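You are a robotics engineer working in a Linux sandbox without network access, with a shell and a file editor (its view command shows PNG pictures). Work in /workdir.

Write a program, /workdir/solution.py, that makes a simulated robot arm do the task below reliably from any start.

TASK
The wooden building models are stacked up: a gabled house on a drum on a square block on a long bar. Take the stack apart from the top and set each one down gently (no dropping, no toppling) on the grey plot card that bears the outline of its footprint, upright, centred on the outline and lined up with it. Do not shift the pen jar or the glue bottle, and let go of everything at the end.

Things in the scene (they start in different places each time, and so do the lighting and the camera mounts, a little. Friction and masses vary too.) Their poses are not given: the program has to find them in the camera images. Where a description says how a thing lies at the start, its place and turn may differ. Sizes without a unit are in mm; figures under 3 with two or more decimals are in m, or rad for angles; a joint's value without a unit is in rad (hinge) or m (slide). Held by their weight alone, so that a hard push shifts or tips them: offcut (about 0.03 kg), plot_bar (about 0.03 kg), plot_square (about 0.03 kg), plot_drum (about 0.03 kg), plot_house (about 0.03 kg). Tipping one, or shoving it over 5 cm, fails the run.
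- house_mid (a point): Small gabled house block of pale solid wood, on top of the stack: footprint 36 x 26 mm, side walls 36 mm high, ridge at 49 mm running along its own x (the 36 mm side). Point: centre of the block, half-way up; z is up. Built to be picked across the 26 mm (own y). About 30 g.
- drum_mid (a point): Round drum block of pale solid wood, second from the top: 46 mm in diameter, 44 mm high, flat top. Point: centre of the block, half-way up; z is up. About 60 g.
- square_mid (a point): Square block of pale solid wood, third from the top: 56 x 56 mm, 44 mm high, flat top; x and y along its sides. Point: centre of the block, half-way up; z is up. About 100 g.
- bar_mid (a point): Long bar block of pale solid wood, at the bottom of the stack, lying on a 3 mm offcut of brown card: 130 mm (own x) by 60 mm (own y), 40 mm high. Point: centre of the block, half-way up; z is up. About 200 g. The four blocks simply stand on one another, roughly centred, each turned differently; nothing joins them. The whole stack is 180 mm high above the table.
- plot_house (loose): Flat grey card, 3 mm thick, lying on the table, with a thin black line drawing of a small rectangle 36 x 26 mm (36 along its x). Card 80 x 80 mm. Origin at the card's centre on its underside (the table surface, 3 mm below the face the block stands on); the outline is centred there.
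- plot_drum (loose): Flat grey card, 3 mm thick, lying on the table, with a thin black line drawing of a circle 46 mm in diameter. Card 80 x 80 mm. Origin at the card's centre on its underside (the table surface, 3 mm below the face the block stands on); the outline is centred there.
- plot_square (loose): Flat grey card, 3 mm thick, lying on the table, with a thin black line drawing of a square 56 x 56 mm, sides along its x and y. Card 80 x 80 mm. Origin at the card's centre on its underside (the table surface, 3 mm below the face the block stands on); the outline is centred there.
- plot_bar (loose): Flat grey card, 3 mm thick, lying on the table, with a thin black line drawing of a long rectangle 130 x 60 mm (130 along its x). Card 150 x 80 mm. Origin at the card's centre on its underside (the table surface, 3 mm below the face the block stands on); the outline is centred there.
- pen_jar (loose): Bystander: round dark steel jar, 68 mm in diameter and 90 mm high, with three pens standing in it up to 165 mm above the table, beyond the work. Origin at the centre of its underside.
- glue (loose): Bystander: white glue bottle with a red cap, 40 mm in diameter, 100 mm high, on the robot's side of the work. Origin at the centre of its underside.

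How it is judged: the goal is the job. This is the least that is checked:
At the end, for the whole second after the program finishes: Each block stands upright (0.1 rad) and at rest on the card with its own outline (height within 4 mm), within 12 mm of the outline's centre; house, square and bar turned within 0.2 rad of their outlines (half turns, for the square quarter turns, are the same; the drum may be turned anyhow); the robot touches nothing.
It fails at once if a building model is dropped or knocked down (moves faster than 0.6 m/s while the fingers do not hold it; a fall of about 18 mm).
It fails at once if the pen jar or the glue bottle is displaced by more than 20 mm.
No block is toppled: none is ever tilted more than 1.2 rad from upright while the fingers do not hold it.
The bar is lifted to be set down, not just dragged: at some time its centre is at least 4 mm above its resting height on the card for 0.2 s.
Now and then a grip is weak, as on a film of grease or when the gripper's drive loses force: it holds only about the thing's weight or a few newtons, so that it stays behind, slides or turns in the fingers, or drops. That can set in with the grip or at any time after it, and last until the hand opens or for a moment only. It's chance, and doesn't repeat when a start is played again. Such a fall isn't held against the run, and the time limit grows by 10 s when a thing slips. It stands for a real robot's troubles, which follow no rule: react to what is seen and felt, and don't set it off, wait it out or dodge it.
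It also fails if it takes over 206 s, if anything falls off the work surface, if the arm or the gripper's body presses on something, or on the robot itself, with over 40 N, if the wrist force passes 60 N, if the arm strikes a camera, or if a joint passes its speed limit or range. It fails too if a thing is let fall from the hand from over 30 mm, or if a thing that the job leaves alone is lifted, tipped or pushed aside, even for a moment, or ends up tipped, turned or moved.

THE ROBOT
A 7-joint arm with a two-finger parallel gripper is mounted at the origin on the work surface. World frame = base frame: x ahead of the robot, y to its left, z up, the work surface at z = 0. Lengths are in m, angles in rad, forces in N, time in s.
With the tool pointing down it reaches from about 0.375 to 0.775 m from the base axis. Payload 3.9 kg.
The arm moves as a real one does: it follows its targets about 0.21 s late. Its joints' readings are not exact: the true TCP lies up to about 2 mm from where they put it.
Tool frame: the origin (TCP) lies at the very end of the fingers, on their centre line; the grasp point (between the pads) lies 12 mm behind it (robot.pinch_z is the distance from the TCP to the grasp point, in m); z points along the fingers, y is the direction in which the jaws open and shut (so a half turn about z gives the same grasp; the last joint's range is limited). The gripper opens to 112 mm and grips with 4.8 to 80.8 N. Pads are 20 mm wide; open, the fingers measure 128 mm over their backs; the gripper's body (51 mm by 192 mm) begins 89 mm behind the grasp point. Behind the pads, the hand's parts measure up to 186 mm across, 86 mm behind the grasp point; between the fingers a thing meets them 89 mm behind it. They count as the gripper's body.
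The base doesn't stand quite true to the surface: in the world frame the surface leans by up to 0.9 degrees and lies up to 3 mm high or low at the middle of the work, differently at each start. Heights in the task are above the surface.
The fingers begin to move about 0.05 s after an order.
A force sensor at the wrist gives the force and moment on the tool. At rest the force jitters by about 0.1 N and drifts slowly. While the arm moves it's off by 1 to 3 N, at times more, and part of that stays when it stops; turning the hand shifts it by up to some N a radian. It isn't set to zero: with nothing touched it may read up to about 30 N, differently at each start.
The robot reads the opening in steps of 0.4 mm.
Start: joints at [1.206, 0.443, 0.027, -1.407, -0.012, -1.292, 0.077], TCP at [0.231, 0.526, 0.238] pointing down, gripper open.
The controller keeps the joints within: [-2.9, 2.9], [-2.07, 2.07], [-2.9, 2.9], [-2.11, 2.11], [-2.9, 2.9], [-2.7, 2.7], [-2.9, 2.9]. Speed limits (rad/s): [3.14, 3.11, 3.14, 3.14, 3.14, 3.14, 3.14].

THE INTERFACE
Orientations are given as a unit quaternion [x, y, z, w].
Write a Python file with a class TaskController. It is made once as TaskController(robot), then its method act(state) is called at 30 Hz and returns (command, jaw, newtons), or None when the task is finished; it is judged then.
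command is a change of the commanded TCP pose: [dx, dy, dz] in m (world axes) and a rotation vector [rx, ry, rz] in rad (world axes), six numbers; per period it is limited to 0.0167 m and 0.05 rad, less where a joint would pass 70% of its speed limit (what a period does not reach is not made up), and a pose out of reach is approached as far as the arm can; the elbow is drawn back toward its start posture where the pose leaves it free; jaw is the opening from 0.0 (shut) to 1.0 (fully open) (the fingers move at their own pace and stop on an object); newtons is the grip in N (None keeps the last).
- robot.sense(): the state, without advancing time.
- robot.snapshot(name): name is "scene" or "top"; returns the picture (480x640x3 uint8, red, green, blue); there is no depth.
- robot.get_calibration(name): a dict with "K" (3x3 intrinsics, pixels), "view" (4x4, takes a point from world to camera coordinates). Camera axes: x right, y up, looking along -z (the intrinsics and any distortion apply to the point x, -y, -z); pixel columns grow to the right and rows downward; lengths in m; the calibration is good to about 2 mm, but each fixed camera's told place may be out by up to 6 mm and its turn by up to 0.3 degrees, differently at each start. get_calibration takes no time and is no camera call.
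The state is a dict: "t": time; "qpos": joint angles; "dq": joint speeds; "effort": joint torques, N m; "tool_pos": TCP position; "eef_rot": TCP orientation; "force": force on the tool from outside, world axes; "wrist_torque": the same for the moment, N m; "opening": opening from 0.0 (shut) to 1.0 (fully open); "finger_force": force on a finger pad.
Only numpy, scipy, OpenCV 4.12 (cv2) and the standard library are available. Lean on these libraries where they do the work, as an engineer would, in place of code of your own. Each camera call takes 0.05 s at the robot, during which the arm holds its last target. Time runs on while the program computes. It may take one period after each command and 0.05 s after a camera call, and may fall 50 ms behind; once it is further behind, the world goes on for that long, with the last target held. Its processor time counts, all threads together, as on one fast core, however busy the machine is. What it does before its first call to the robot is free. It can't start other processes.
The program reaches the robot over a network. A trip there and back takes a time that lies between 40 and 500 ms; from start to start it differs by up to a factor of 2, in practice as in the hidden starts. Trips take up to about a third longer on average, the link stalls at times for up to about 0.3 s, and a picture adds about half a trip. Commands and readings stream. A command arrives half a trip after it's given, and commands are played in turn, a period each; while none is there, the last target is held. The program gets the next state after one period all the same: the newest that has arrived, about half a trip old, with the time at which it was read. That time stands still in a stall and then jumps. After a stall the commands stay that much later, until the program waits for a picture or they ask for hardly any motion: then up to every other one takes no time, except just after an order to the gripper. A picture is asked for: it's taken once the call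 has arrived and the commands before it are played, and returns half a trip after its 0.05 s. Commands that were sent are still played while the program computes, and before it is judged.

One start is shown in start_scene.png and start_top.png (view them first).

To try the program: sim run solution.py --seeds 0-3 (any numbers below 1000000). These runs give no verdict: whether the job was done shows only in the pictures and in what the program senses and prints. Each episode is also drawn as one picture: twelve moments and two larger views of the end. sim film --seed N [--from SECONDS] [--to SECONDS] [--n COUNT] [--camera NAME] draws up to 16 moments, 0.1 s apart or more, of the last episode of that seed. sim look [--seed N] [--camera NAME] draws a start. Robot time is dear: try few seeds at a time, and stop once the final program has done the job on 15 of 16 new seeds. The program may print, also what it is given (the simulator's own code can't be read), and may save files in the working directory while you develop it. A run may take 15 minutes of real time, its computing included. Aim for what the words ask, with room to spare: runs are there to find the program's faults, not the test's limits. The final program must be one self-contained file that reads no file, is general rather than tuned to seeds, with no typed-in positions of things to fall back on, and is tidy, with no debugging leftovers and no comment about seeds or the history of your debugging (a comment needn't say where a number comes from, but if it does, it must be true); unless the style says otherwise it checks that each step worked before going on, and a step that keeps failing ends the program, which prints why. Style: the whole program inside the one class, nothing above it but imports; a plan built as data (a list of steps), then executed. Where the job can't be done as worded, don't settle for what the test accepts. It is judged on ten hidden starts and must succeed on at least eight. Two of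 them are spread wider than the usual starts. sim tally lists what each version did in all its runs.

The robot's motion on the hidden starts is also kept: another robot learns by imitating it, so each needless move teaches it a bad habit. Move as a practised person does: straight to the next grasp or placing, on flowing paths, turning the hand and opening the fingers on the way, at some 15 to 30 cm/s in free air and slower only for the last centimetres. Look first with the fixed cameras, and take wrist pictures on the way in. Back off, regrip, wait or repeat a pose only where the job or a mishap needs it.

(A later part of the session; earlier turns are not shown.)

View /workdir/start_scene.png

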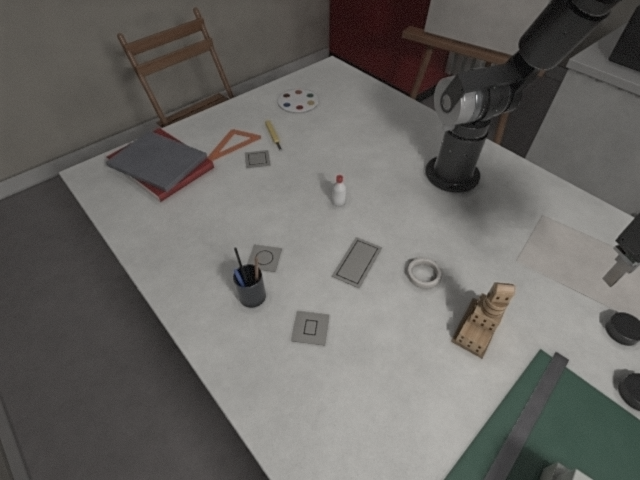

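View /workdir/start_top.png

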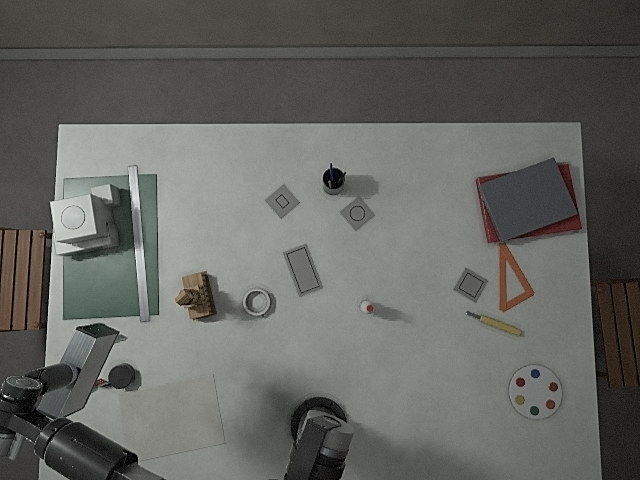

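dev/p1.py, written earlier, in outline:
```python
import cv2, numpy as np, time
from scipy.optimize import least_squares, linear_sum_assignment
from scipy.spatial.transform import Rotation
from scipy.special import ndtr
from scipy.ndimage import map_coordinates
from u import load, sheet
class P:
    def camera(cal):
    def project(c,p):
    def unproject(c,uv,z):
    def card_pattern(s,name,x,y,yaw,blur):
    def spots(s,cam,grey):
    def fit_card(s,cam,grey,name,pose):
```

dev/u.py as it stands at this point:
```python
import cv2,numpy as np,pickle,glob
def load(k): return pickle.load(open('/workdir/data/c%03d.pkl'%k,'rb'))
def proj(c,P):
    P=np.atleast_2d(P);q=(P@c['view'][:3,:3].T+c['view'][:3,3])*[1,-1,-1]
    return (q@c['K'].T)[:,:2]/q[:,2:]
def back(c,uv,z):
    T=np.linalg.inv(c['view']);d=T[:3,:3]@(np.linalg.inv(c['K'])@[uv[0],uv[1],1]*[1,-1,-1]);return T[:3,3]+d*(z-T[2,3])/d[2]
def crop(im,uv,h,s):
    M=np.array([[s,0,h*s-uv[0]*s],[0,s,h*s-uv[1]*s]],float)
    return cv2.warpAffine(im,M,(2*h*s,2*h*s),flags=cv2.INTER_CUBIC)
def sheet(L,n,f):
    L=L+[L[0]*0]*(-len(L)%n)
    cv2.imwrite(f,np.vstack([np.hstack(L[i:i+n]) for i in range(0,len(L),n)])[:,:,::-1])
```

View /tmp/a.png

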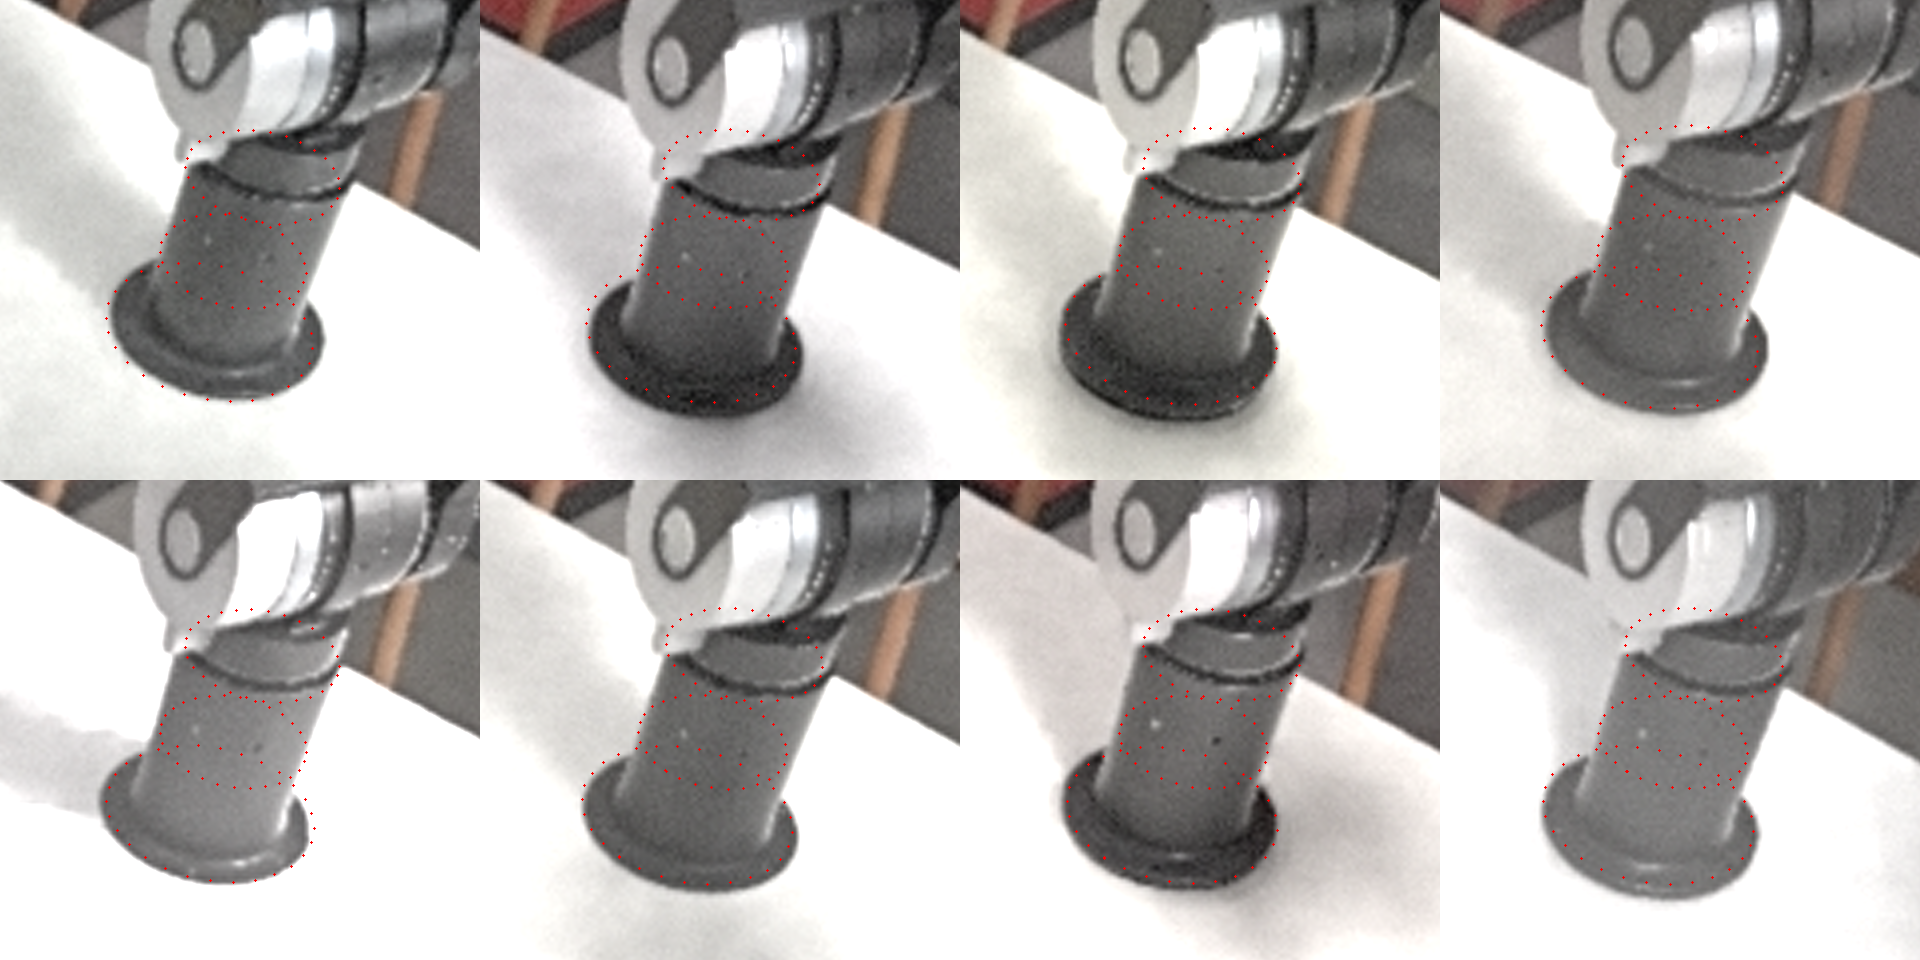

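```bash
cd /workdir/dev; cat > p3.py <<'E'
from p1 import *
from scipy.optimize import minimize
np.set_printoptions(suppress=True,precision=2,linewidth=150)
s=P()
def arc(c,g,r,h,ang,line,freer=False):
    a=np.radians(ang)
    def pts(r): return s.project(c,np.c_[r*np.cos(a),r*np.sin(a),0*a+h])
    def sc(x):
        rr=r+(x[2]*.003 if freer else 0)
        p=pts(rr);t=s.project(c,np.c_[rr*np.cos(a+.001),rr*np.sin(a+.001),0*a+h])-p;n=np.c_[-t[:,1],t[:,0]];n/=np.linalg.norm(n,axis=1)[:,None]
        p=p+x[:2];f=lambda o:map_coordinates(g,(p+o*n).T[::-1],order=3,prefilter=False)
        return -np.mean(f(1.5)+f(-1.5)-2*f(0) if line else f(.8)-f(-.8))
    x0=min(([u,v,0] for u in range(-5,6) for v in range(-5,6)),key=sc)
    r_=minimize(sc,x0,method='Nelder-Mead',options=dict(xatol=.01,initial_simplex=np.array(x0)+np.vstack([np.zeros(3),np.eye(3)*.5])))
    return np.r_[r_.x[:2],(r+r_.x[2]*.003*freer)*1000,-r_.fun]
R=[]
for k in range(16):
    d=load(k);c={n:s.camera(d['cal'][n]) for n in('top','scene')}
    g={n:d['im'][n][0].astype('float32').mean(2) for n in c};g={n:g[n]/np.median(g[n][200:300,250:400]) for n in c}
    R.append(np.r_[arc(c['top'],g['top'],.083,.005,np.linspace(-70,110,50),0,1),
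     arc(c['scene'],g['scene'],.083,.008,np.r_[np.linspace(-100,-45,25),np.linspace(95,150,25)],0,1),
     arc(c['scene'],g['scene'],.083,.0,np.linspace(-35,85,50),0,0),
     arc(c['scene'],g['scene'],.059,.166,np.linspace(-25,95,50),1,0)])
R=np.array(R);print(R);print(R.mean(0),R.std(0));print((R[:,4:6]-R[:,12:14]).std(0),(R[:,8:10]-R[:,12:14]).std(0),(R[:,8:10]-R[:,4:6]).std(0))
E
python3 p3.py
```

```text
[[-1.08 -1.39 85.69  0.46  1.9  -1.81 85.65  0.36  1.8  -2.19 83.    0.35  3.28 -5.44 59.    0.22]
 [-3.26  1.71 85.52  0.54 -0.62  1.79 84.55  0.38 -0.38  0.56 83.    0.41  0.21 -1.12 59.    0.2 ]
 [-0.39 -2.23 85.85  0.3   1.22  1.94 84.86  0.29  1.19  2.3  83.    0.22  1.93 -0.91 59.    0.23]
 [-0.84  1.46 85.33  0.4   0.63 -1.63 84.65  0.28  0.78 -2.7  83.    0.22  1.57 -4.56 59.    0.22]
 [ 1.32 -0.2  85.65  0.25 -0.67  0.41 84.76  0.3  -1.21  2.85 83.    0.18  0.37 -2.39 59.    0.22]
 [-0.92 -0.01 85.68  0.46 -1.   -0.93 85.24  0.4  -1.12 -0.75 83.    0.37  0.51 -4.05 59.    0.17]
 [ 1.27 -0.1  85.45  0.39  1.87 -0.65 85.25  0.34  1.67 -0.08 83.    0.24  3.12 -3.76 59.    0.15]
 [ 0.46  0.   85.79  0.48 -1.42  1.27 85.23  0.34 -1.23  1.09 83.    0.35 -0.05 -1.77 59.    0.17]
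 [ 1.66  0.95 85.26  0.7  -1.58  0.66 84.51  0.42 -1.08 -1.09 83.    0.54 -0.32 -2.59 59.    0.24]
 [-1.26 -2.3  85.67  0.5   1.11  1.15 85.14  0.37  1.25  0.32 83.    0.39  2.3  -1.97 59.    0.21]
 [-0.71  0.16 85.56  0.4   0.71  1.54 85.08  0.33  0.85  0.32 83.    0.29  2.26 -1.46 59.    0.2 ]
 [-1.94 -0.85 85.66  0.38 -0.67  1.64 84.8   0.39 -0.44  2.49 83.    0.3   0.76 -0.93 59.    0.23]
 [ 0.65  2.79 86.05  0.35 -0.76 -1.22 84.75  0.27 -0.79  0.07 83.    0.27  0.33 -4.23 59.    0.2 ]
 [-0.89 -1.32 85.96  0.49  0.57  0.29 84.88  0.42  0.69 -0.61 83.    0.4   1.52 -2.73 59.    0.19]
 [-1.09  0.95 85.85  0.44  0.5   1.38 85.31  0.3   0.48  2.02 83.    0.25  1.48 -1.68 59.    0.14]
 [-0.97  0.56 85.98  0.34  0.77  1.47 84.84  0.39  0.37  1.84 83.    0.32  2.06 -1.5  59.    0.17]]
[-0.5   0.01 85.69  0.43  0.16  0.46 84.97  0.35  0.18  0.4  83.    0.32  1.33 -2.57 59.    0.2 ] [1.25 1.36 0.22 0.1  1.09 1.25 0.3  0.05 1.03 1.59 0.   0.09 1.08 1.38 0.   0.03]
[0.24 0.22] [0.34 1.01] [0.25 1.07]
```

```bash
cd /workdir/dev; cat > p4.py <<'E'
from u import *
L=[]
for k in (2,5,8,12,4,10):
  d=load(k)
  for n in ('top','scene'):
    im=d['im'][n][0].astype('float32');c=d['cal'][n]
    wb=np.median(im[200:330,230:420].reshape(-1,3),0);im=im/wb
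    f=cv2.GaussianBlur(im,(0,0),.7)
    r=(f[...,0]-f[...,2])/(f[...,0]+f[...,2]+.1); g=(f[...,1]-f[...,2])/np.maximum(f[...,0]-f[...,2],.01)
    w=np.clip(r/.15,0,1)*np.clip((.3-abs(g-.57))/.12,0,1)
    lg=np.log(cv2.GaussianBlur(im.mean(2),(0,0),.5)+.08)
    mk=cv2.morphologyEx(lg,cv2.MORPH_BLACKHAT,cv2.getStructuringElement(cv2.MORPH_ELLIPSE,(5,5)))
    if n=='top':
      m=(w>.5).astype('uint8');m[:,:110]=0;m[:,520:]=0
      dt=cv2.distanceTransform(m,cv2.DIST_L2,3);v,u=np.unravel_index(dt.argmax(),dt.shape);P=back(c,(u,v),.05);P[2]=.08
    uv=proj(c,P)[0];u,v=uv.astype(int);print(np.percentile(r[v-6:v+6,u-6:u+6],[5,50,95]).round(2),np.percentile(g[v-6:v+6,u-6:u+6],[5,50,95]).round(2))
    for z in (im*200,np.dstack([w]*3)*255,np.dstack([mk]*3)*600): L.append(np.clip(crop(z,uv,53,3),0,255).astype('uint8'))
sheet(L,6,'/tmp/b.png')
E
python3 p4.py
```

View /tmp/b.png

```text
[0.16 0.19 0.25] [0.53 0.54 0.56]
[0.01 0.1  0.18] [0.29 0.5  0.57]
[0.14 0.19 0.24] [0.53 0.54 0.56]
[0.13 0.14 0.17] [0.5  0.52 0.53]
[0.12 0.14 0.18] [0.47 0.49 0.5 ]
[0.09 0.1  0.11] [0.47 0.48 0.5 ]
[0.15 0.18 0.23] [0.44 0.46 0.48]
[0.13 0.16 0.18] [0.38 0.46 0.47]
[0.13 0.18 0.2 ] [0.47 0.5  0.51]
[0.12 0.14 0.17] [0.5  0.51 0.52]
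[0.14 0.17 0.2 ] [0.47 0.49 0.5 ]
[0.   0.05 0.13] [0.48 0.5  0.82]
```

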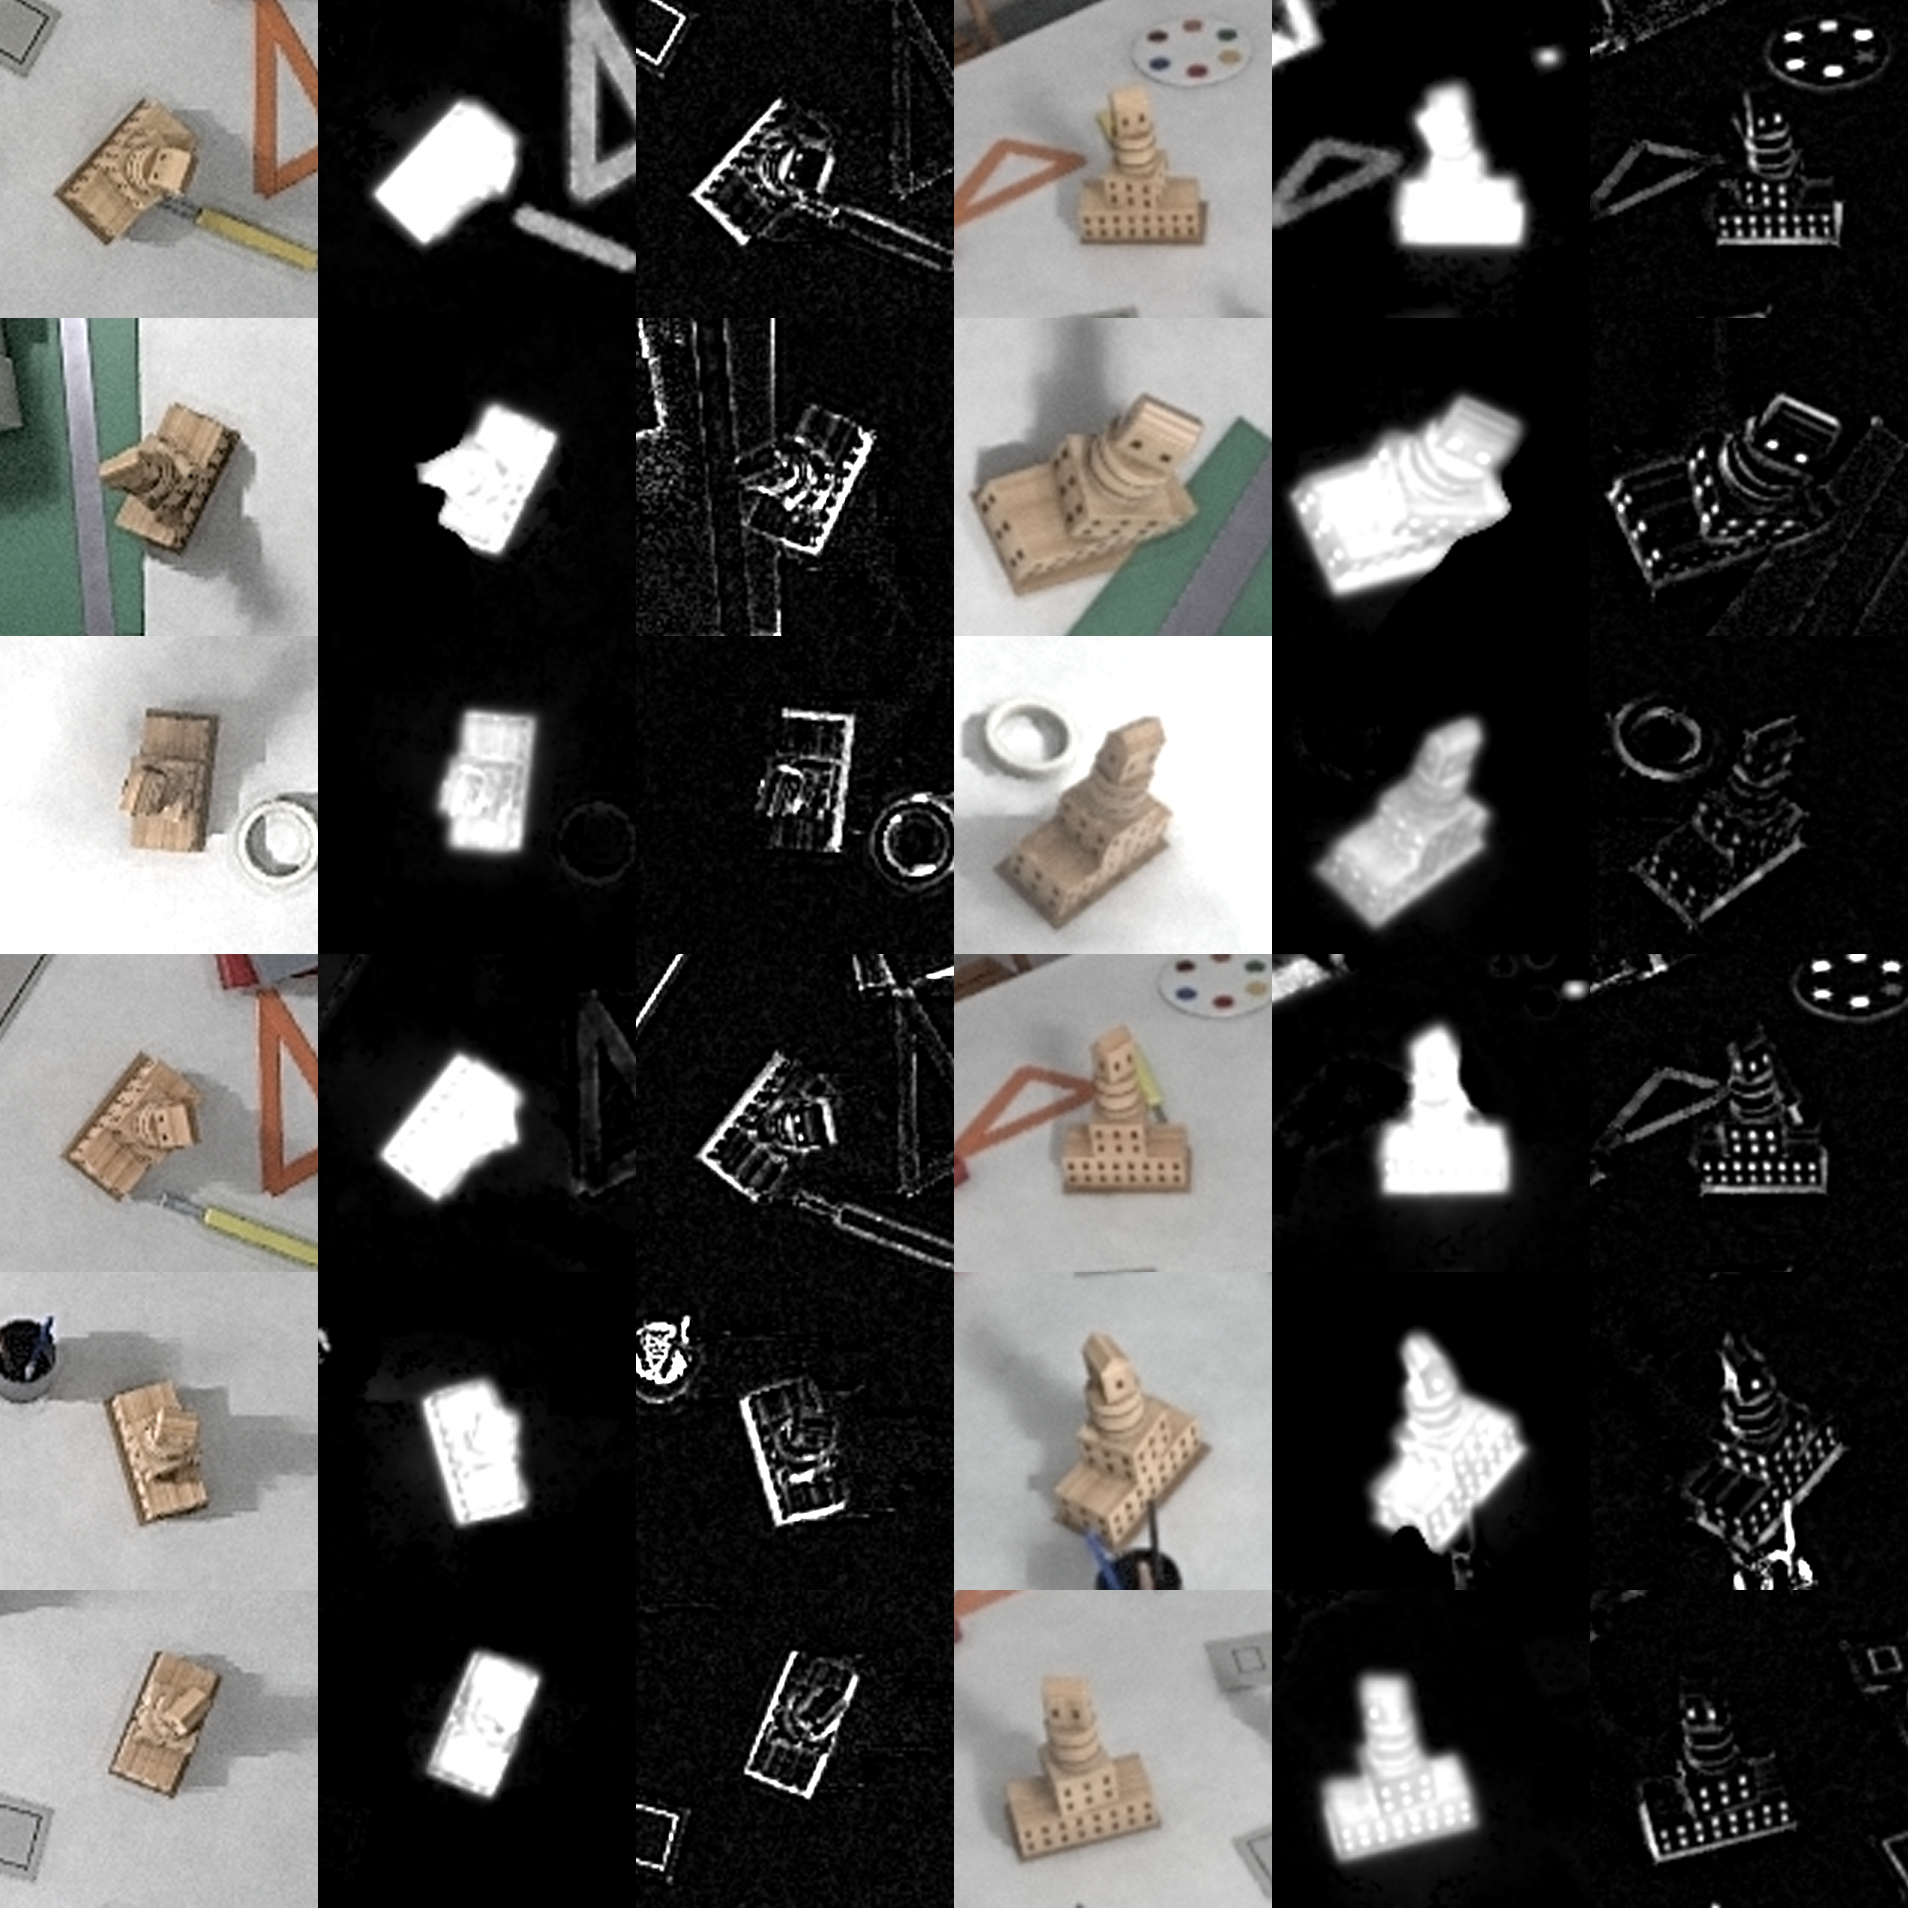

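```bash
cd /workdir/dev; cat > head.py <<'E'
import itertools
from types import SimpleNamespace

import cv2
import numpy as np
from scipy.interpolate import CubicSpline
from scipy.ndimage import gaussian_filter1d, map_coordinates, maximum_filter1d
from scipy.optimize import approx_fprime, least_squares, minimize
from scipy.spatial.transform import Rotation
from scipy.special import ndtr


class TaskController:
    """Takes the stack of building models apart and sets each one on its plot card."""

    ORDER = ("house", "drum", "square", "bar")
    SIZE = {"house": (0.036, 0.026, 0.049), "drum": (0.046, 0.046, 0.044),
            "square": (0.056, 0.056, 0.044), "bar": (0.130, 0.060, 0.040),
            "offcut": (0.140, 0.070, 0.003)}
    SYMMETRY = {"house": np.pi, "drum": np.pi / 12, "square": np.pi / 2, "bar": np.pi}
    CARD = {"house": (0.08, 0.08), "drum": (0.08, 0.08), "square": (0.08, 0.08), "bar": (0.15, 0.08)}
    CARD_THICKNESS = 0.003
    EAVES = 0.036
    # Dark marks on the walls: windows along own x, along own y, and the heights of their rows.
    WINDOWS = {"house": (2, 1, (0.018,)), "square": (3, 3, (0.011, 0.033)), "bar": (8, 3, (0.010, 0.030))}
    DRUM_RINGS = (0.0147, 0.0293)
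    # The robot's own base, the landmark that ties the cameras to the world frame: (radius, height).
    FLANGE = (0.085, 0.007)
    SEAM = (0.059, 0.1755)
    CAMERAS = ("top", "scene")

    class Failure(Exception):
        """The job cannot go on; the message says why."""

E
cat > vision.py <<'E'
    # ------------------------------------------------------------------ cameras

    @staticmethod
    def camera(calibration):
        view = np.asarray(calibration["view"], float)
        return SimpleNamespace(K=np.asarray(calibration["K"], float), R=np.diag([1, -1, -1]) @ view[:3, :3],
                               eye=-view[:3, :3].T @ view[:3, 3])

    @staticmethod
    def project(cam, points):
        rays = (points - cam.eye) @ (cam.K @ cam.R).T
        return rays[..., :2] / rays[..., 2:]

    @staticmethod
    def unproject(cam, pixels, z):
        rays = np.insert(np.asarray(pixels, float), 2, 1.0, axis=-1) @ np.linalg.inv(cam.K @ cam.R).T
        return cam.eye + rays * (z - cam.eye[2]) / rays[..., 2:]

    def table_z(self, point):
        return self.plane[0] + self.plane[1] * point[0] + self.plane[2] * point[1]

    def plan_view(self, camera, image, z):
        """The image resampled onto the work-area grid at height z."""
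        pixels = self.project(self.cams[camera], self.grid + (0, 0, z)).astype(np.float32)
        return cv2.remap(image, pixels, None, cv2.INTER_LINEAR)

    def peak(self, score):
        """Grid point with the highest score."""
        return self.grid.reshape(-1, 3)[np.argmax(score), :2]

    def look(self):
        """One picture from each camera, split into channels that the lighting hardly changes."""
        self.views = {}
        for camera in self.CAMERAS:
            rgb = self.robot.snapshot(camera).astype(np.float32)
            table = self.plan_view(camera, rgb, 0.0)[self.work_area][::7]
            rgb /= np.median(table, axis=0)
            grey = rgb.mean(axis=2)
            log = np.log(grey + 0.06)
            red, green, blue = cv2.split(cv2.GaussianBlur(rgb, (0, 0), 0.7))
            marks = cv2.morphologyEx(cv2.GaussianBlur(log, (0, 0), 0.6), cv2.MORPH_BLACKHAT,
                                     cv2.getStructuringElement(cv2.MORPH_ELLIPSE, (5, 5)))
            self.views[camera] = SimpleNamespace(
                grey=grey, log=log, marks=marks, redness=(red - green) / (red + green + 0.1),
                chroma=(red - blue) / (red + blue + 0.1), hue=(green - blue) / np.maximum(red - blue, 0.01))

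    def find_ring(self, camera, ring, degrees, seam=False):
        """Where the centre of one of the base's rings appears, found from its visible arc."""
        cam, grey, (radius, z) = self.cams[camera], self.views[camera].grey, ring
        arcs = [self.project(cam, np.c_[radius * np.cos(a), radius * np.sin(a), np.full(len(a), z)])
                for a in (np.radians(degrees), np.radians(degrees + 0.1))]
        normal = (arcs[1] - arcs[0])[:, ::-1] * (-1, 1)
        normal /= np.linalg.norm(normal, axis=1, keepdims=True)
        offsets, weights = ((-1.5, 0, 1.5), (-1, 2, -1)) if seam else ((-0.8, 0.8), (1, -1))
        probes = arcs[0] + np.multiply.outer(offsets, normal)
        smooth = cv2.GaussianBlur(grey, (0, 0), 0.7)

        def cost(shift):
            return np.mean(map_coordinates(smooth, (probes + shift).T[::-1], order=1) @ weights)

        start = np.array(min(itertools.product(range(-6, 7), repeat=2), key=cost), float)
        fit = minimize(cost, start, method="Nelder-Mead",
                       options={"xatol": 0.02, "initial_simplex": start + [(0, 0), (0.5, 0), (0, 0.5)]})
        centre = np.array([0.0, 0.0, z])
        return camera, centre, self.project(cam, centre) + fit.x

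    def adjust_cameras(self, landmarks, sightings):
        """Bundle adjustment of both camera mounts and the table plane.

        landmarks: (camera, known point, pixel); sightings: per card, its centre's pixel in each camera.
        """
        def mounts(x):
            return {camera: SimpleNamespace(K=told.K, eye=told.eye + 0.003 * d[:3],
                                            R=told.R @ Rotation.from_rotvec(0.0022 * d[3:]).as_matrix())
                    for (camera, told), d in zip(self.told.items(), x[:12].reshape(2, 6))}

        def plane(x):
            slope = 0.007 * x[13:15]
            return np.r_[0.002 * x[12] - 0.5 * slope[0], slope]

        def residuals(x):
            cams = mounts(x)
            errors = [self.project(cams[camera], point) - pixel for camera, point, pixel in landmarks]
            for pixels in sightings:
                rough = self.unproject(cams["top"], pixels["top"], 0.0)
                z = plane(x) @ (1, *rough[:2]) + self.CARD_THICKNESS
                centre = self.unproject(cams["top"], pixels["top"], z)
                errors.append(self.project(cams["scene"], centre) - pixels["scene"])
            return np.r_[np.ravel(errors) / 0.25, x]

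        fit = least_squares(residuals, np.zeros(15), loss="soft_l1", f_scale=2.0, ftol=1e-4)
        self.cams, self.plane = mounts(fit.x), plane(fit.x)

    # ------------------------------------------------------------------ cards and bystanders

    def card_distances(self, name, x, y, yaw):
        """Signed distances from the card's edge and from its outline, for offsets from its centre."""
        u, v = np.abs(x * np.cos(yaw) + y * np.sin(yaw)), np.abs(y * np.cos(yaw) - x * np.sin(yaw))
        (length, width), (a, b, _) = self.CARD[name], self.SIZE[name]
        outline = np.hypot(u, v) - a / 2 if name == "drum" else np.maximum(u - a / 2, v - b / 2)
        return np.maximum(u - length / 2, v - width / 2), outline

    def outline_templates(self, name):
        reach = int((np.hypot(*self.SIZE[name][:2]) / 2 + 0.009) / self.GRID_STEP)
        x, y = np.mgrid[-reach:reach + 1, -reach:reach + 1] * self.GRID_STEP
        count = {"house": 10, "drum": 1, "square": 8, "bar": 30}[name]
        return {yaw: np.exp(-0.5 * (self.card_distances(name, x, y, yaw)[1] / 0.0028) ** 2).astype(np.float32)
                for yaw in np.arange(count) * self.SYMMETRY[name] / count}

    def card_candidates(self, name, lines):
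        """The few places and turns at which the line picture is most like this card's outline."""
        yaws = list(self.templates[name])
        pad = len(self.templates[name][yaws[0]]) // 2
        padded = np.pad(lines, pad, mode="reflect")
        scores = np.array([cv2.matchTemplate(padded, t, cv2.TM_CCOEFF_NORMED) for t in self.templates[name].values()])
        best = scores.max(axis=0) * self.work_area
        for _ in range(3):
            i, j = np.unravel_index(np.argmax(best), best.shape)
            yield best[i, j], np.r_[self.grid[i, j, :2], yaws[np.argmax(scores[:, i, j])]]
            cv2.circle(best, (int(j), int(i)), 12, 0, -1)

    def fit_card(self, camera, name, pose):
        """Refine a card's (x, y, yaw) in one picture; also gives how well the outline matches."""
        cam, view = self.cams[camera], self.views[camera]
        centre = np.r_[pose[:2], self.CARD_THICKNESS]
        u, v = self.project(cam, centre).astype(int)
        pixels = np.mgrid[max(u - 50, 0):min(u + 50, 640), max(v - 50, 0):min(v + 50, 480)].reshape(2, -1).T
        points = self.unproject(cam, pixels, centre[2])[:, :2]
        near = self.card_distances(name, *(points - pose[:2]).T, pose[2])[0] < 0.010
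        points, index = points[near], tuple(pixels[near].T[::-1])
        pixel_size = np.linalg.norm(centre - cam.eye) / cam.K[0, 0]

        def pattern(q, blur):
            edge, outline = self.card_distances(name, *(points - q[:2]).T, q[2])
            return ndtr(-edge / blur), np.exp(-0.5 * (outline / blur) ** 2)

        def residuals(q, blur, seen):
            face, line = pattern(q, blur)
            return q[3] - q[4] * face - q[5] * line - seen

        q = np.r_[pose, np.percentile(view.log[index], 85), 0.25, 0.2]
        room = np.array([0.02, 0.02, np.pi, 1.0, 0.2, 0.3])
        bounds = (q - room, q + room)
        for sigma in (1.5, 0.6):
            seen = cv2.GaussianBlur(view.log, (0, 0), sigma)[index]
            q = least_squares(residuals, q, bounds=bounds, args=(pixel_size * np.hypot(sigma, 0.6), seen),
                              loss="cauchy", f_scale=0.06, x_scale=[0.001, 0.001, 0.03, 0.05, 0.05, 0.05],
                              max_nfev=12, ftol=1e-4).x
        face, line = pattern(q, pixel_size * 0.85)
        return q[:3], np.corrcoef(line[face > 0.5], view.marks[index][face > 0.5])[0, 1]

    def find_cards(self):
        """Locate the four cards, correcting the cameras and the table plane on the way."""
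        landmarks = [self.find_ring("top", self.FLANGE, np.linspace(-70, 110, 50)),
                     self.find_ring("scene", self.FLANGE, np.r_[np.linspace(-100, -45, 25), np.linspace(95, 150, 25)]),
                     self.find_ring("scene", self.SEAM, np.linspace(-25, 95, 50), seam=True)]
        self.adjust_cameras(landmarks, [])
        lines = self.plan_view("top", np.clip(self.views["top"].marks, 0.03, 0.25), self.CARD_THICKNESS)
        found = {}
        for name in self.ORDER:
            candidates = list(self.card_candidates(name, lines))
            fits = [self.fit_card("top", name, pose) for score, pose in candidates if score > 0.75 * candidates[0][0]]
            fits = [((pose, match), self.fit_card("scene", name, pose)) for pose, match in fits]
            fit = dict(zip(self.CAMERAS, max(fits, key=lambda f: f[0][1] + 0.5 * f[1][1])))
            if fit["top"][1] < 0.4:
                raise self.Failure(f"the {name}'s card is not to be seen")
            found[name] = {camera: self.project(self.cams[camera], np.array(
                [(x, y, self.CARD_THICKNESS), (x + 0.01 * np.cos(yaw), y + 0.01 * np.sin(yaw), self.CARD_THICKNESS)]))
                for camera, ((x, y, yaw), match) in fit.items() if camera == "top" or match > 0.6}
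        self.adjust_cameras(landmarks, [{camera: pixels[0] for camera, pixels in card.items()}
                                        for card in found.values() if "scene" in card])
        self.cards = {}
        for name, card in found.items():
            z = self.table_z(self.unproject(self.cams["top"], card["top"][0], 0.0)) + self.CARD_THICKNESS
            centre, ahead = np.mean([self.unproject(self.cams[c], pixels, z) for c, pixels in card.items()], axis=0)
            self.cards[name] = SimpleNamespace(pos=centre, yaw=np.arctan2(*(ahead - centre)[1::-1]))

    def find_bystanders(self):
        """The jar is dark and the glue's cap red at the same spot in both pictures."""
        def agreed(channel, z, sigma):
            maps = [cv2.GaussianBlur(self.plan_view(c, channel(self.views[c]), z), (0, 0), sigma / self.GRID_STEP)
                    for c in self.CAMERAS]
            return maps[0] * maps[1] * (np.abs(self.grid[..., 1]) < 0.42) * (self.grid[..., 0] > 0.2)

        dark = agreed(lambda view: np.clip((0.7 - view.grey) / 0.2, 0, 1) * (view.chroma < 0.06), 0.05, 0.02)
        red = agreed(lambda view: np.clip(view.redness - 0.15, 0, 0.2) / 0.2, 0.09, 0.005)
        if dark.max() < 0.15 or red.max() < 0.05:
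            raise self.Failure("the pen jar or the glue bottle is not to be seen")
        self.jar, self.glue = self.peak(dark), self.peak(red)

    # ------------------------------------------------------------------ blocks

    def build_shape(self, name):
        """Corners of a block and its dark marks (quads with outward normals), about its centre."""
        half = np.array(self.SIZE[name]) / 2
        corners, marks, normals = np.array(list(itertools.product((-1, 1), repeat=3))) * half, [], []
        if name == "house":
            corners[:, 2] = np.minimum(corners[:, 2], self.EAVES - half[2])
            corners = np.vstack([corners, half * (1, 0, 1), half * (-1, 0, 1)])
        if name == "drum":
            angles = np.linspace(0, 2 * np.pi, 25)
            rim = np.c_[np.cos(angles), np.sin(angles), np.zeros(25)] * half[0]
            corners = np.vstack([rim + (0, 0, half[2]), rim - (0, 0, half[2])])
            for z, (a, b) in itertools.product(self.DRUM_RINGS, zip(rim, rim[1:])):
                marks.append([p + (0, 0, z - half[2] + dz) for p, dz in ((a, -0.001), (b, -0.001), (b, 0.001), (a, 0.001))])
                normals.append(a + b)
        if name in self.WINDOWS:
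            for axis, side, z in itertools.product((0, 1), (-1, 1), self.WINDOWS[name][2]):
                along, normal, count = np.eye(3)[axis], side * np.eye(3)[1 - axis], self.WINDOWS[name][axis]
                for u in ((np.arange(count) + 0.5) * 2 / count - 1) * half[axis]:
                    marks.append([normal * half + along * (u + 0.002 * du) + (0, 0, z - half[2] + 0.003 * dz)
                                  for du, dz in ((-1, -1), (1, -1), (1, 1), (-1, 1))])
                    normals.append(normal)
        return SimpleNamespace(corners=corners, marks=np.reshape(marks, (-1, 4, 3)), normals=np.reshape(normals, (-1, 3)))

    @staticmethod
    def turn(yaw):
        c, s = np.cos(yaw), np.sin(yaw)
        return np.array([[c, -s, 0], [s, c, 0], [0, 0, 1]])

    def measure_wood(self):
        """Find the stack as the thickest wood-coloured patch; note the wood's colour in each camera."""
        def woody(view):
            return ((view.chroma > 0.07) & (np.abs(view.hue - 0.52) < 0.13)).astype(np.uint8)

        patch = self.plan_view("top", woody(self.views["top"]), 0.05) * self.work_area
        depth = cv2.distanceTransform(patch, cv2.DIST_L2, 3) * self.GRID_STEP
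        if depth.max() < 0.022:
            raise self.Failure("the stack is not to be seen")
        labels = cv2.connectedComponents((depth > 0.012).astype(np.uint8))[1]
        core = labels == labels.flat[np.argmax(depth)]
        self.wood = {}
        for camera, view in self.views.items():
            inside = core & (self.plan_view(camera, woody(view), 0.05) > 0)
            self.wood[camera] = [np.median(self.plan_view(camera, c, 0.05)[inside]) for c in (view.chroma, view.hue)]
        return self.grid[core].mean(axis=0)[:2]

    def woodness(self, camera):
        view, (chroma, hue) = self.views[camera], self.wood[camera]
        return np.clip(view.chroma / chroma, 0, 1) * np.clip((0.17 - np.abs(view.hue - hue)) / 0.07, 0, 1)

    def windows_on(self, blocks, margin):
        """Per camera, the part of the picture around these blocks: its wood and its dark marks."""
        corners = np.vstack([self.shapes[name].corners @ b.rot.T + b.pos for name, b in blocks.items()])
        windows = []
        for camera, cam in self.cams.items():
            pixels = self.project(cam, corners)
            low = np.clip(pixels.min(axis=0) - margin, 0, (630, 470)).astype(int)
            high = np.clip(pixels.max(axis=0) + margin, low + 8, (640, 480)).astype(int)
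            crop = np.s_[low[1]:high[1], low[0]:high[0]]
            wood = self.woodness(camera)[crop]
            marks = self.views[camera].marks[crop]
            inner = cv2.erode(wood, np.ones((3, 3))) > 0.5
            strength = max(np.percentile(marks[inner], 97), 0.08) if inner.any() else 1.0
            marks = cv2.GaussianBlur(np.clip(marks / strength, 0, 1), (0, 0), 0.5)
            windows.append(SimpleNamespace(cam=cam, origin=low, wood=wood, marks=marks, inner=inner,
                                           weight=1.0 if camera == "scene" else 0.5))
        return windows

    def render(self, window, blocks):
        """The wood and the marks that these blocks would show in a window."""
        height, width = window.wood.shape
        canvas = np.zeros((4 * height, 4 * width, 2), np.uint8)

        def fixed_point(points):
            return np.rint(((self.project(window.cam, points) - window.origin) * 4 + 1.5) * 16).astype(np.int32)

        for name, block in sorted(blocks.items(), key=lambda item: item[1].pos[2]):
            shape = self.shapes[name]
            cv2.fillConvexPoly(canvas, cv2.convexHull(fixed_point(shape.corners @ block.rot.T + block.pos)), (255, 0), shift=4)
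            facing = shape.normals @ (block.rot.T @ (window.cam.eye - block.pos)) > 0.2 * np.linalg.norm(shape.normals, axis=1)
            if facing.any():
                cv2.fillPoly(canvas, fixed_point(shape.marks[facing] @ block.rot.T + block.pos), (255, 255), shift=4)
        wood, marks = cv2.split(cv2.resize(canvas, (width, height), interpolation=cv2.INTER_AREA) / np.float32(255))
        return cv2.GaussianBlur(wood, (0, 0), 1.3), 1.6 * cv2.GaussianBlur(marks, (0, 0), 0.85)

    def fit_blocks(self, windows, blocks, free, rounds):
        """Shift and turn the blocks named in free until their rendering matches; gives (cost, blocks)."""
        def moved(x):
            result = dict(blocks)
            for name, (dx, dy, dyaw) in zip(free, x.reshape(-1, 3)):
                turn = self.turn(0.002 * dyaw / self.SIZE[name][0] * (name != "drum"))
                result[name] = SimpleNamespace(pos=blocks[name].pos + (0.001 * dx, 0.001 * dy, 0), rot=turn @ blocks[name].rot)
            return result

        def residuals(x):
            parts = [0.03 * x]
            for window in windows:
                wood, marks = self.render(window, moved(x))
                parts += [(wood - window.wood).ravel(), window.weight * (marks - window.marks)[window.inner]]
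            return np.concatenate(parts)

        fit = least_squares(residuals, np.zeros(3 * len(free)), x_scale=6.0, max_nfev=rounds, ftol=1e-3,
                            jac=lambda x: approx_fprime(x - 0.1, residuals, 0.7))
        return fit.cost, moved(fit.x)

    def best_turn(self, windows, blocks, name, count):
        """Fit one block from several starting turns and keep the best."""
        block = blocks[name]
        starts = [{**blocks, name: SimpleNamespace(pos=block.pos, rot=self.turn(yaw) @ block.rot)}
                  for yaw in np.arange(count) * self.SYMMETRY[name] / count]
        return min((self.fit_blocks(windows, start, [name], 4) for start in starts), key=lambda fit: fit[0])

    def find_stack(self):
        """Fit the known shapes, one on top of the other, to both pictures."""
        def stacked(xy, yaw):
            z, blocks = self.table_z(xy), {}
            for name in ("offcut",) + self.ORDER[::-1]:
                blocks[name] = SimpleNamespace(pos=np.r_[xy, z + self.SIZE[name][2] / 2], rot=self.turn(yaw))
                z += self.SIZE[name][2]
            return blocks

        def misfit(x):
            blocks = stacked(centre + 0.001 * x[:2], 0.02 * x[2])
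            return np.concatenate([(self.render(w, blocks)[0] - w.wood).ravel() for w in windows])

        centre = self.measure_wood()
        windows = self.windows_on(stacked(centre, 0.0), 22)
        start = min((np.array([0, 0, yaw / 0.02]) for yaw in np.arange(12) * np.pi / 12),
                    key=lambda x: np.sum(misfit(x) ** 2))
        x = least_squares(misfit, start, jac=lambda x: approx_fprime(x, misfit, 1.0), x_scale=10.0, max_nfev=8).x
        blocks = stacked(centre + 0.001 * x[:2], 0.02 * x[2])
        windows = self.windows_on(blocks, 9)
        blocks = self.fit_blocks(windows, blocks, ["bar", "offcut", "drum", "house"], 5)[1]
        blocks = self.best_turn(windows, blocks, "square", 5)[1]
        blocks = self.best_turn(windows, blocks, "house", 8)[1]
        self.blocks = self.fit_blocks(windows, blocks, list(blocks), 6)[1]
        if min(self.share_seen(w, self.blocks) for w in windows) < 0.7:
            raise self.Failure("the stack does not look as described")

    def share_seen(self, window, blocks):
        """How much of the blocks' expected silhouette shows wood."""
        expected = self.render(window, blocks)[0] > 0.7
        return np.mean(window.wood[expected] > 0.4) if expected.any() else 0.0

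E
cat > init0.py <<'E'
    GRID_STEP = 0.003
    def __init__(self, robot):
        cv2.setNumThreads(1)
        self.robot = robot
        x, y = np.mgrid[0.1:0.96:self.GRID_STEP, -0.69:0.69:self.GRID_STEP]
        self.grid = np.dstack([x, y, np.zeros_like(x)])
        self.work_area = (np.hypot(x, y) > 0.28) & (np.hypot(x, y) < 0.82)
        self.shapes = {name: self.build_shape(name) for name in self.SIZE}
        self.templates = {name: self.outline_templates(name) for name in self.ORDER}
        self.told = {camera: self.camera(robot.get_calibration(camera)) for camera in self.CAMERAS}
        self.cams = self.told
E
cat > tv.py <<'E'
import sys,time,os
os.environ['OPENBLAS_NUM_THREADS']='1'
from u import *
exec(open('head.py').read()+open('init0.py').read()+open('vision.py').read())
np.set_printoptions(suppress=True,precision=1,linewidth=170)
class Rb:
    def __init__(s,d,i=0): s.d=d;s.i=i
    def snapshot(s,n): return s.d['im'][n][s.i]
    def get_calibration(s,n): return s.d['cal'][n]
def run(k,i=0):
    d=load(k);s=TaskController(Rb(d,i));T=[time.time()]
    for f in (s.look,s.find_cards,s.find_bystanders,s.find_stack): f();T.append(time.time())
    return d,s,np.diff(T)
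def draw(s,im,n,blocks,P,h=48,z=5):
    cam=s.cams[n];uv=s.project(cam,P);I=np.clip(crop(im,uv,h,z)*1.3,0,255).astype('uint8')
    f=lambda p:((s.project(cam,p)-uv+h)*z).astype('int32')
    for name,b in blocks.items():
        sh=s.shapes[name]
        cv2.polylines(I,[cv2.convexHull(f(sh.corners@b.rot.T+b.pos))],True,{'house':(255,0,0),'drum':(0,160,0),'square':(0,0,255),'bar':(255,255,0),'offcut':(255,0,255)}[name],1)
        for m,nn in zip(sh.marks,sh.normals):
            if nn@b.rot.T@(cam.eye-b.pos)>0 and n=='scene': cv2.circle(I,tuple(f(m.mean(0)@b.rot.T+b.pos)),1,(0,255,255),-1)
    return I
if __name__=='__main__':
  L=[]
  for k in range(int(sys.argv[1]),int(sys.argv[2])):
    try: d,s,T=run(k)
    except TaskController.Failure as e: print(k,e);continue
    b=s.blocks;yaw=lambda q:np.degrees(np.arctan2(q.rot[1,0],q.rot[0,0]))
    print(k,T,'plane',s.plane*1000,'jar',s.jar*1000,'glue',s.glue*1000,*[np.r_[(b[n].pos-b['bar'].pos)[:2]*1000,(yaw(b[n])-yaw(b['bar'])+90)%180-90] for n in ('offcut','square','drum','house')])
    for n in s.CAMERAS: L.append(draw(s,d['im'][n][0],n,b,b['square'].pos+[0,0,.02]))
  sheet(L,4,'/tmp/b.png')
E
python3 tv.py 0 8
```

View /tmp/b.png

```text
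0 [0.2 1.2 0.1 2.2] plane [-0.5  0.1 13.4] jar [835. -18.] glue [ 364. -141.] [-1.8  0.2  0.2] [ 3.3 -3.2  4.4] [ 4.3 -1.9  0.3] [ 2.6 -4.9 68.9]
1 [0.2 1.1 0.1 1.8] plane [ 3.  -7.   2.7] jar [745. -24.] glue [ 346. -216.] [-1.4 -0.7 -4.6] [-1.2  1.  13.2] [-0.4 -0.8 -3.2] [ 2.1  3.4 30.8]
2 [0.1 1.2 0.1 2.1] plane [-1.5 -0.3 12.4] jar [802.  -6.] glue [ 403. -135.] [-2.6  1.4 -2.7] [ 1.  -0.5 78.9] [ 2.3  2.  -2. ] [ 0.6 -0.  16.8]
3 the pen jar or the glue bottle is not to be seen
4 [0.1 1.1 0.1 1.7] plane [-8.   7.   4.7] jar [781. -18.] glue [ 412. -192.] [-3.4  2.1 -1.1] [-2.   0.5  6.5] [-1.4  0.1 -0.7] [-4.4 -1.3 65.5]
5 [0.1 1.  0.1 2. ] plane [-3.2  0.6 13.2] jar [739.  30.] glue [ 355. -192.] [-3.1  5.4  6.1] [-0.6  5.9 70.7] [-0.2  2.5  2.1] [ -0.6   2.9 -48.8]
6 [0.1 1.  0.1 1.4] plane [-3.   2.8 12.1] jar [769.   3.] glue [ 385. -153.] [-1.6  4.1 -0.9] [ 0.6  3.6 -0.7] [ 0.2  3.3 -1. ] [-0.4  0.4 89. ]
7 the pen jar or the glue bottle is not to be seen
```

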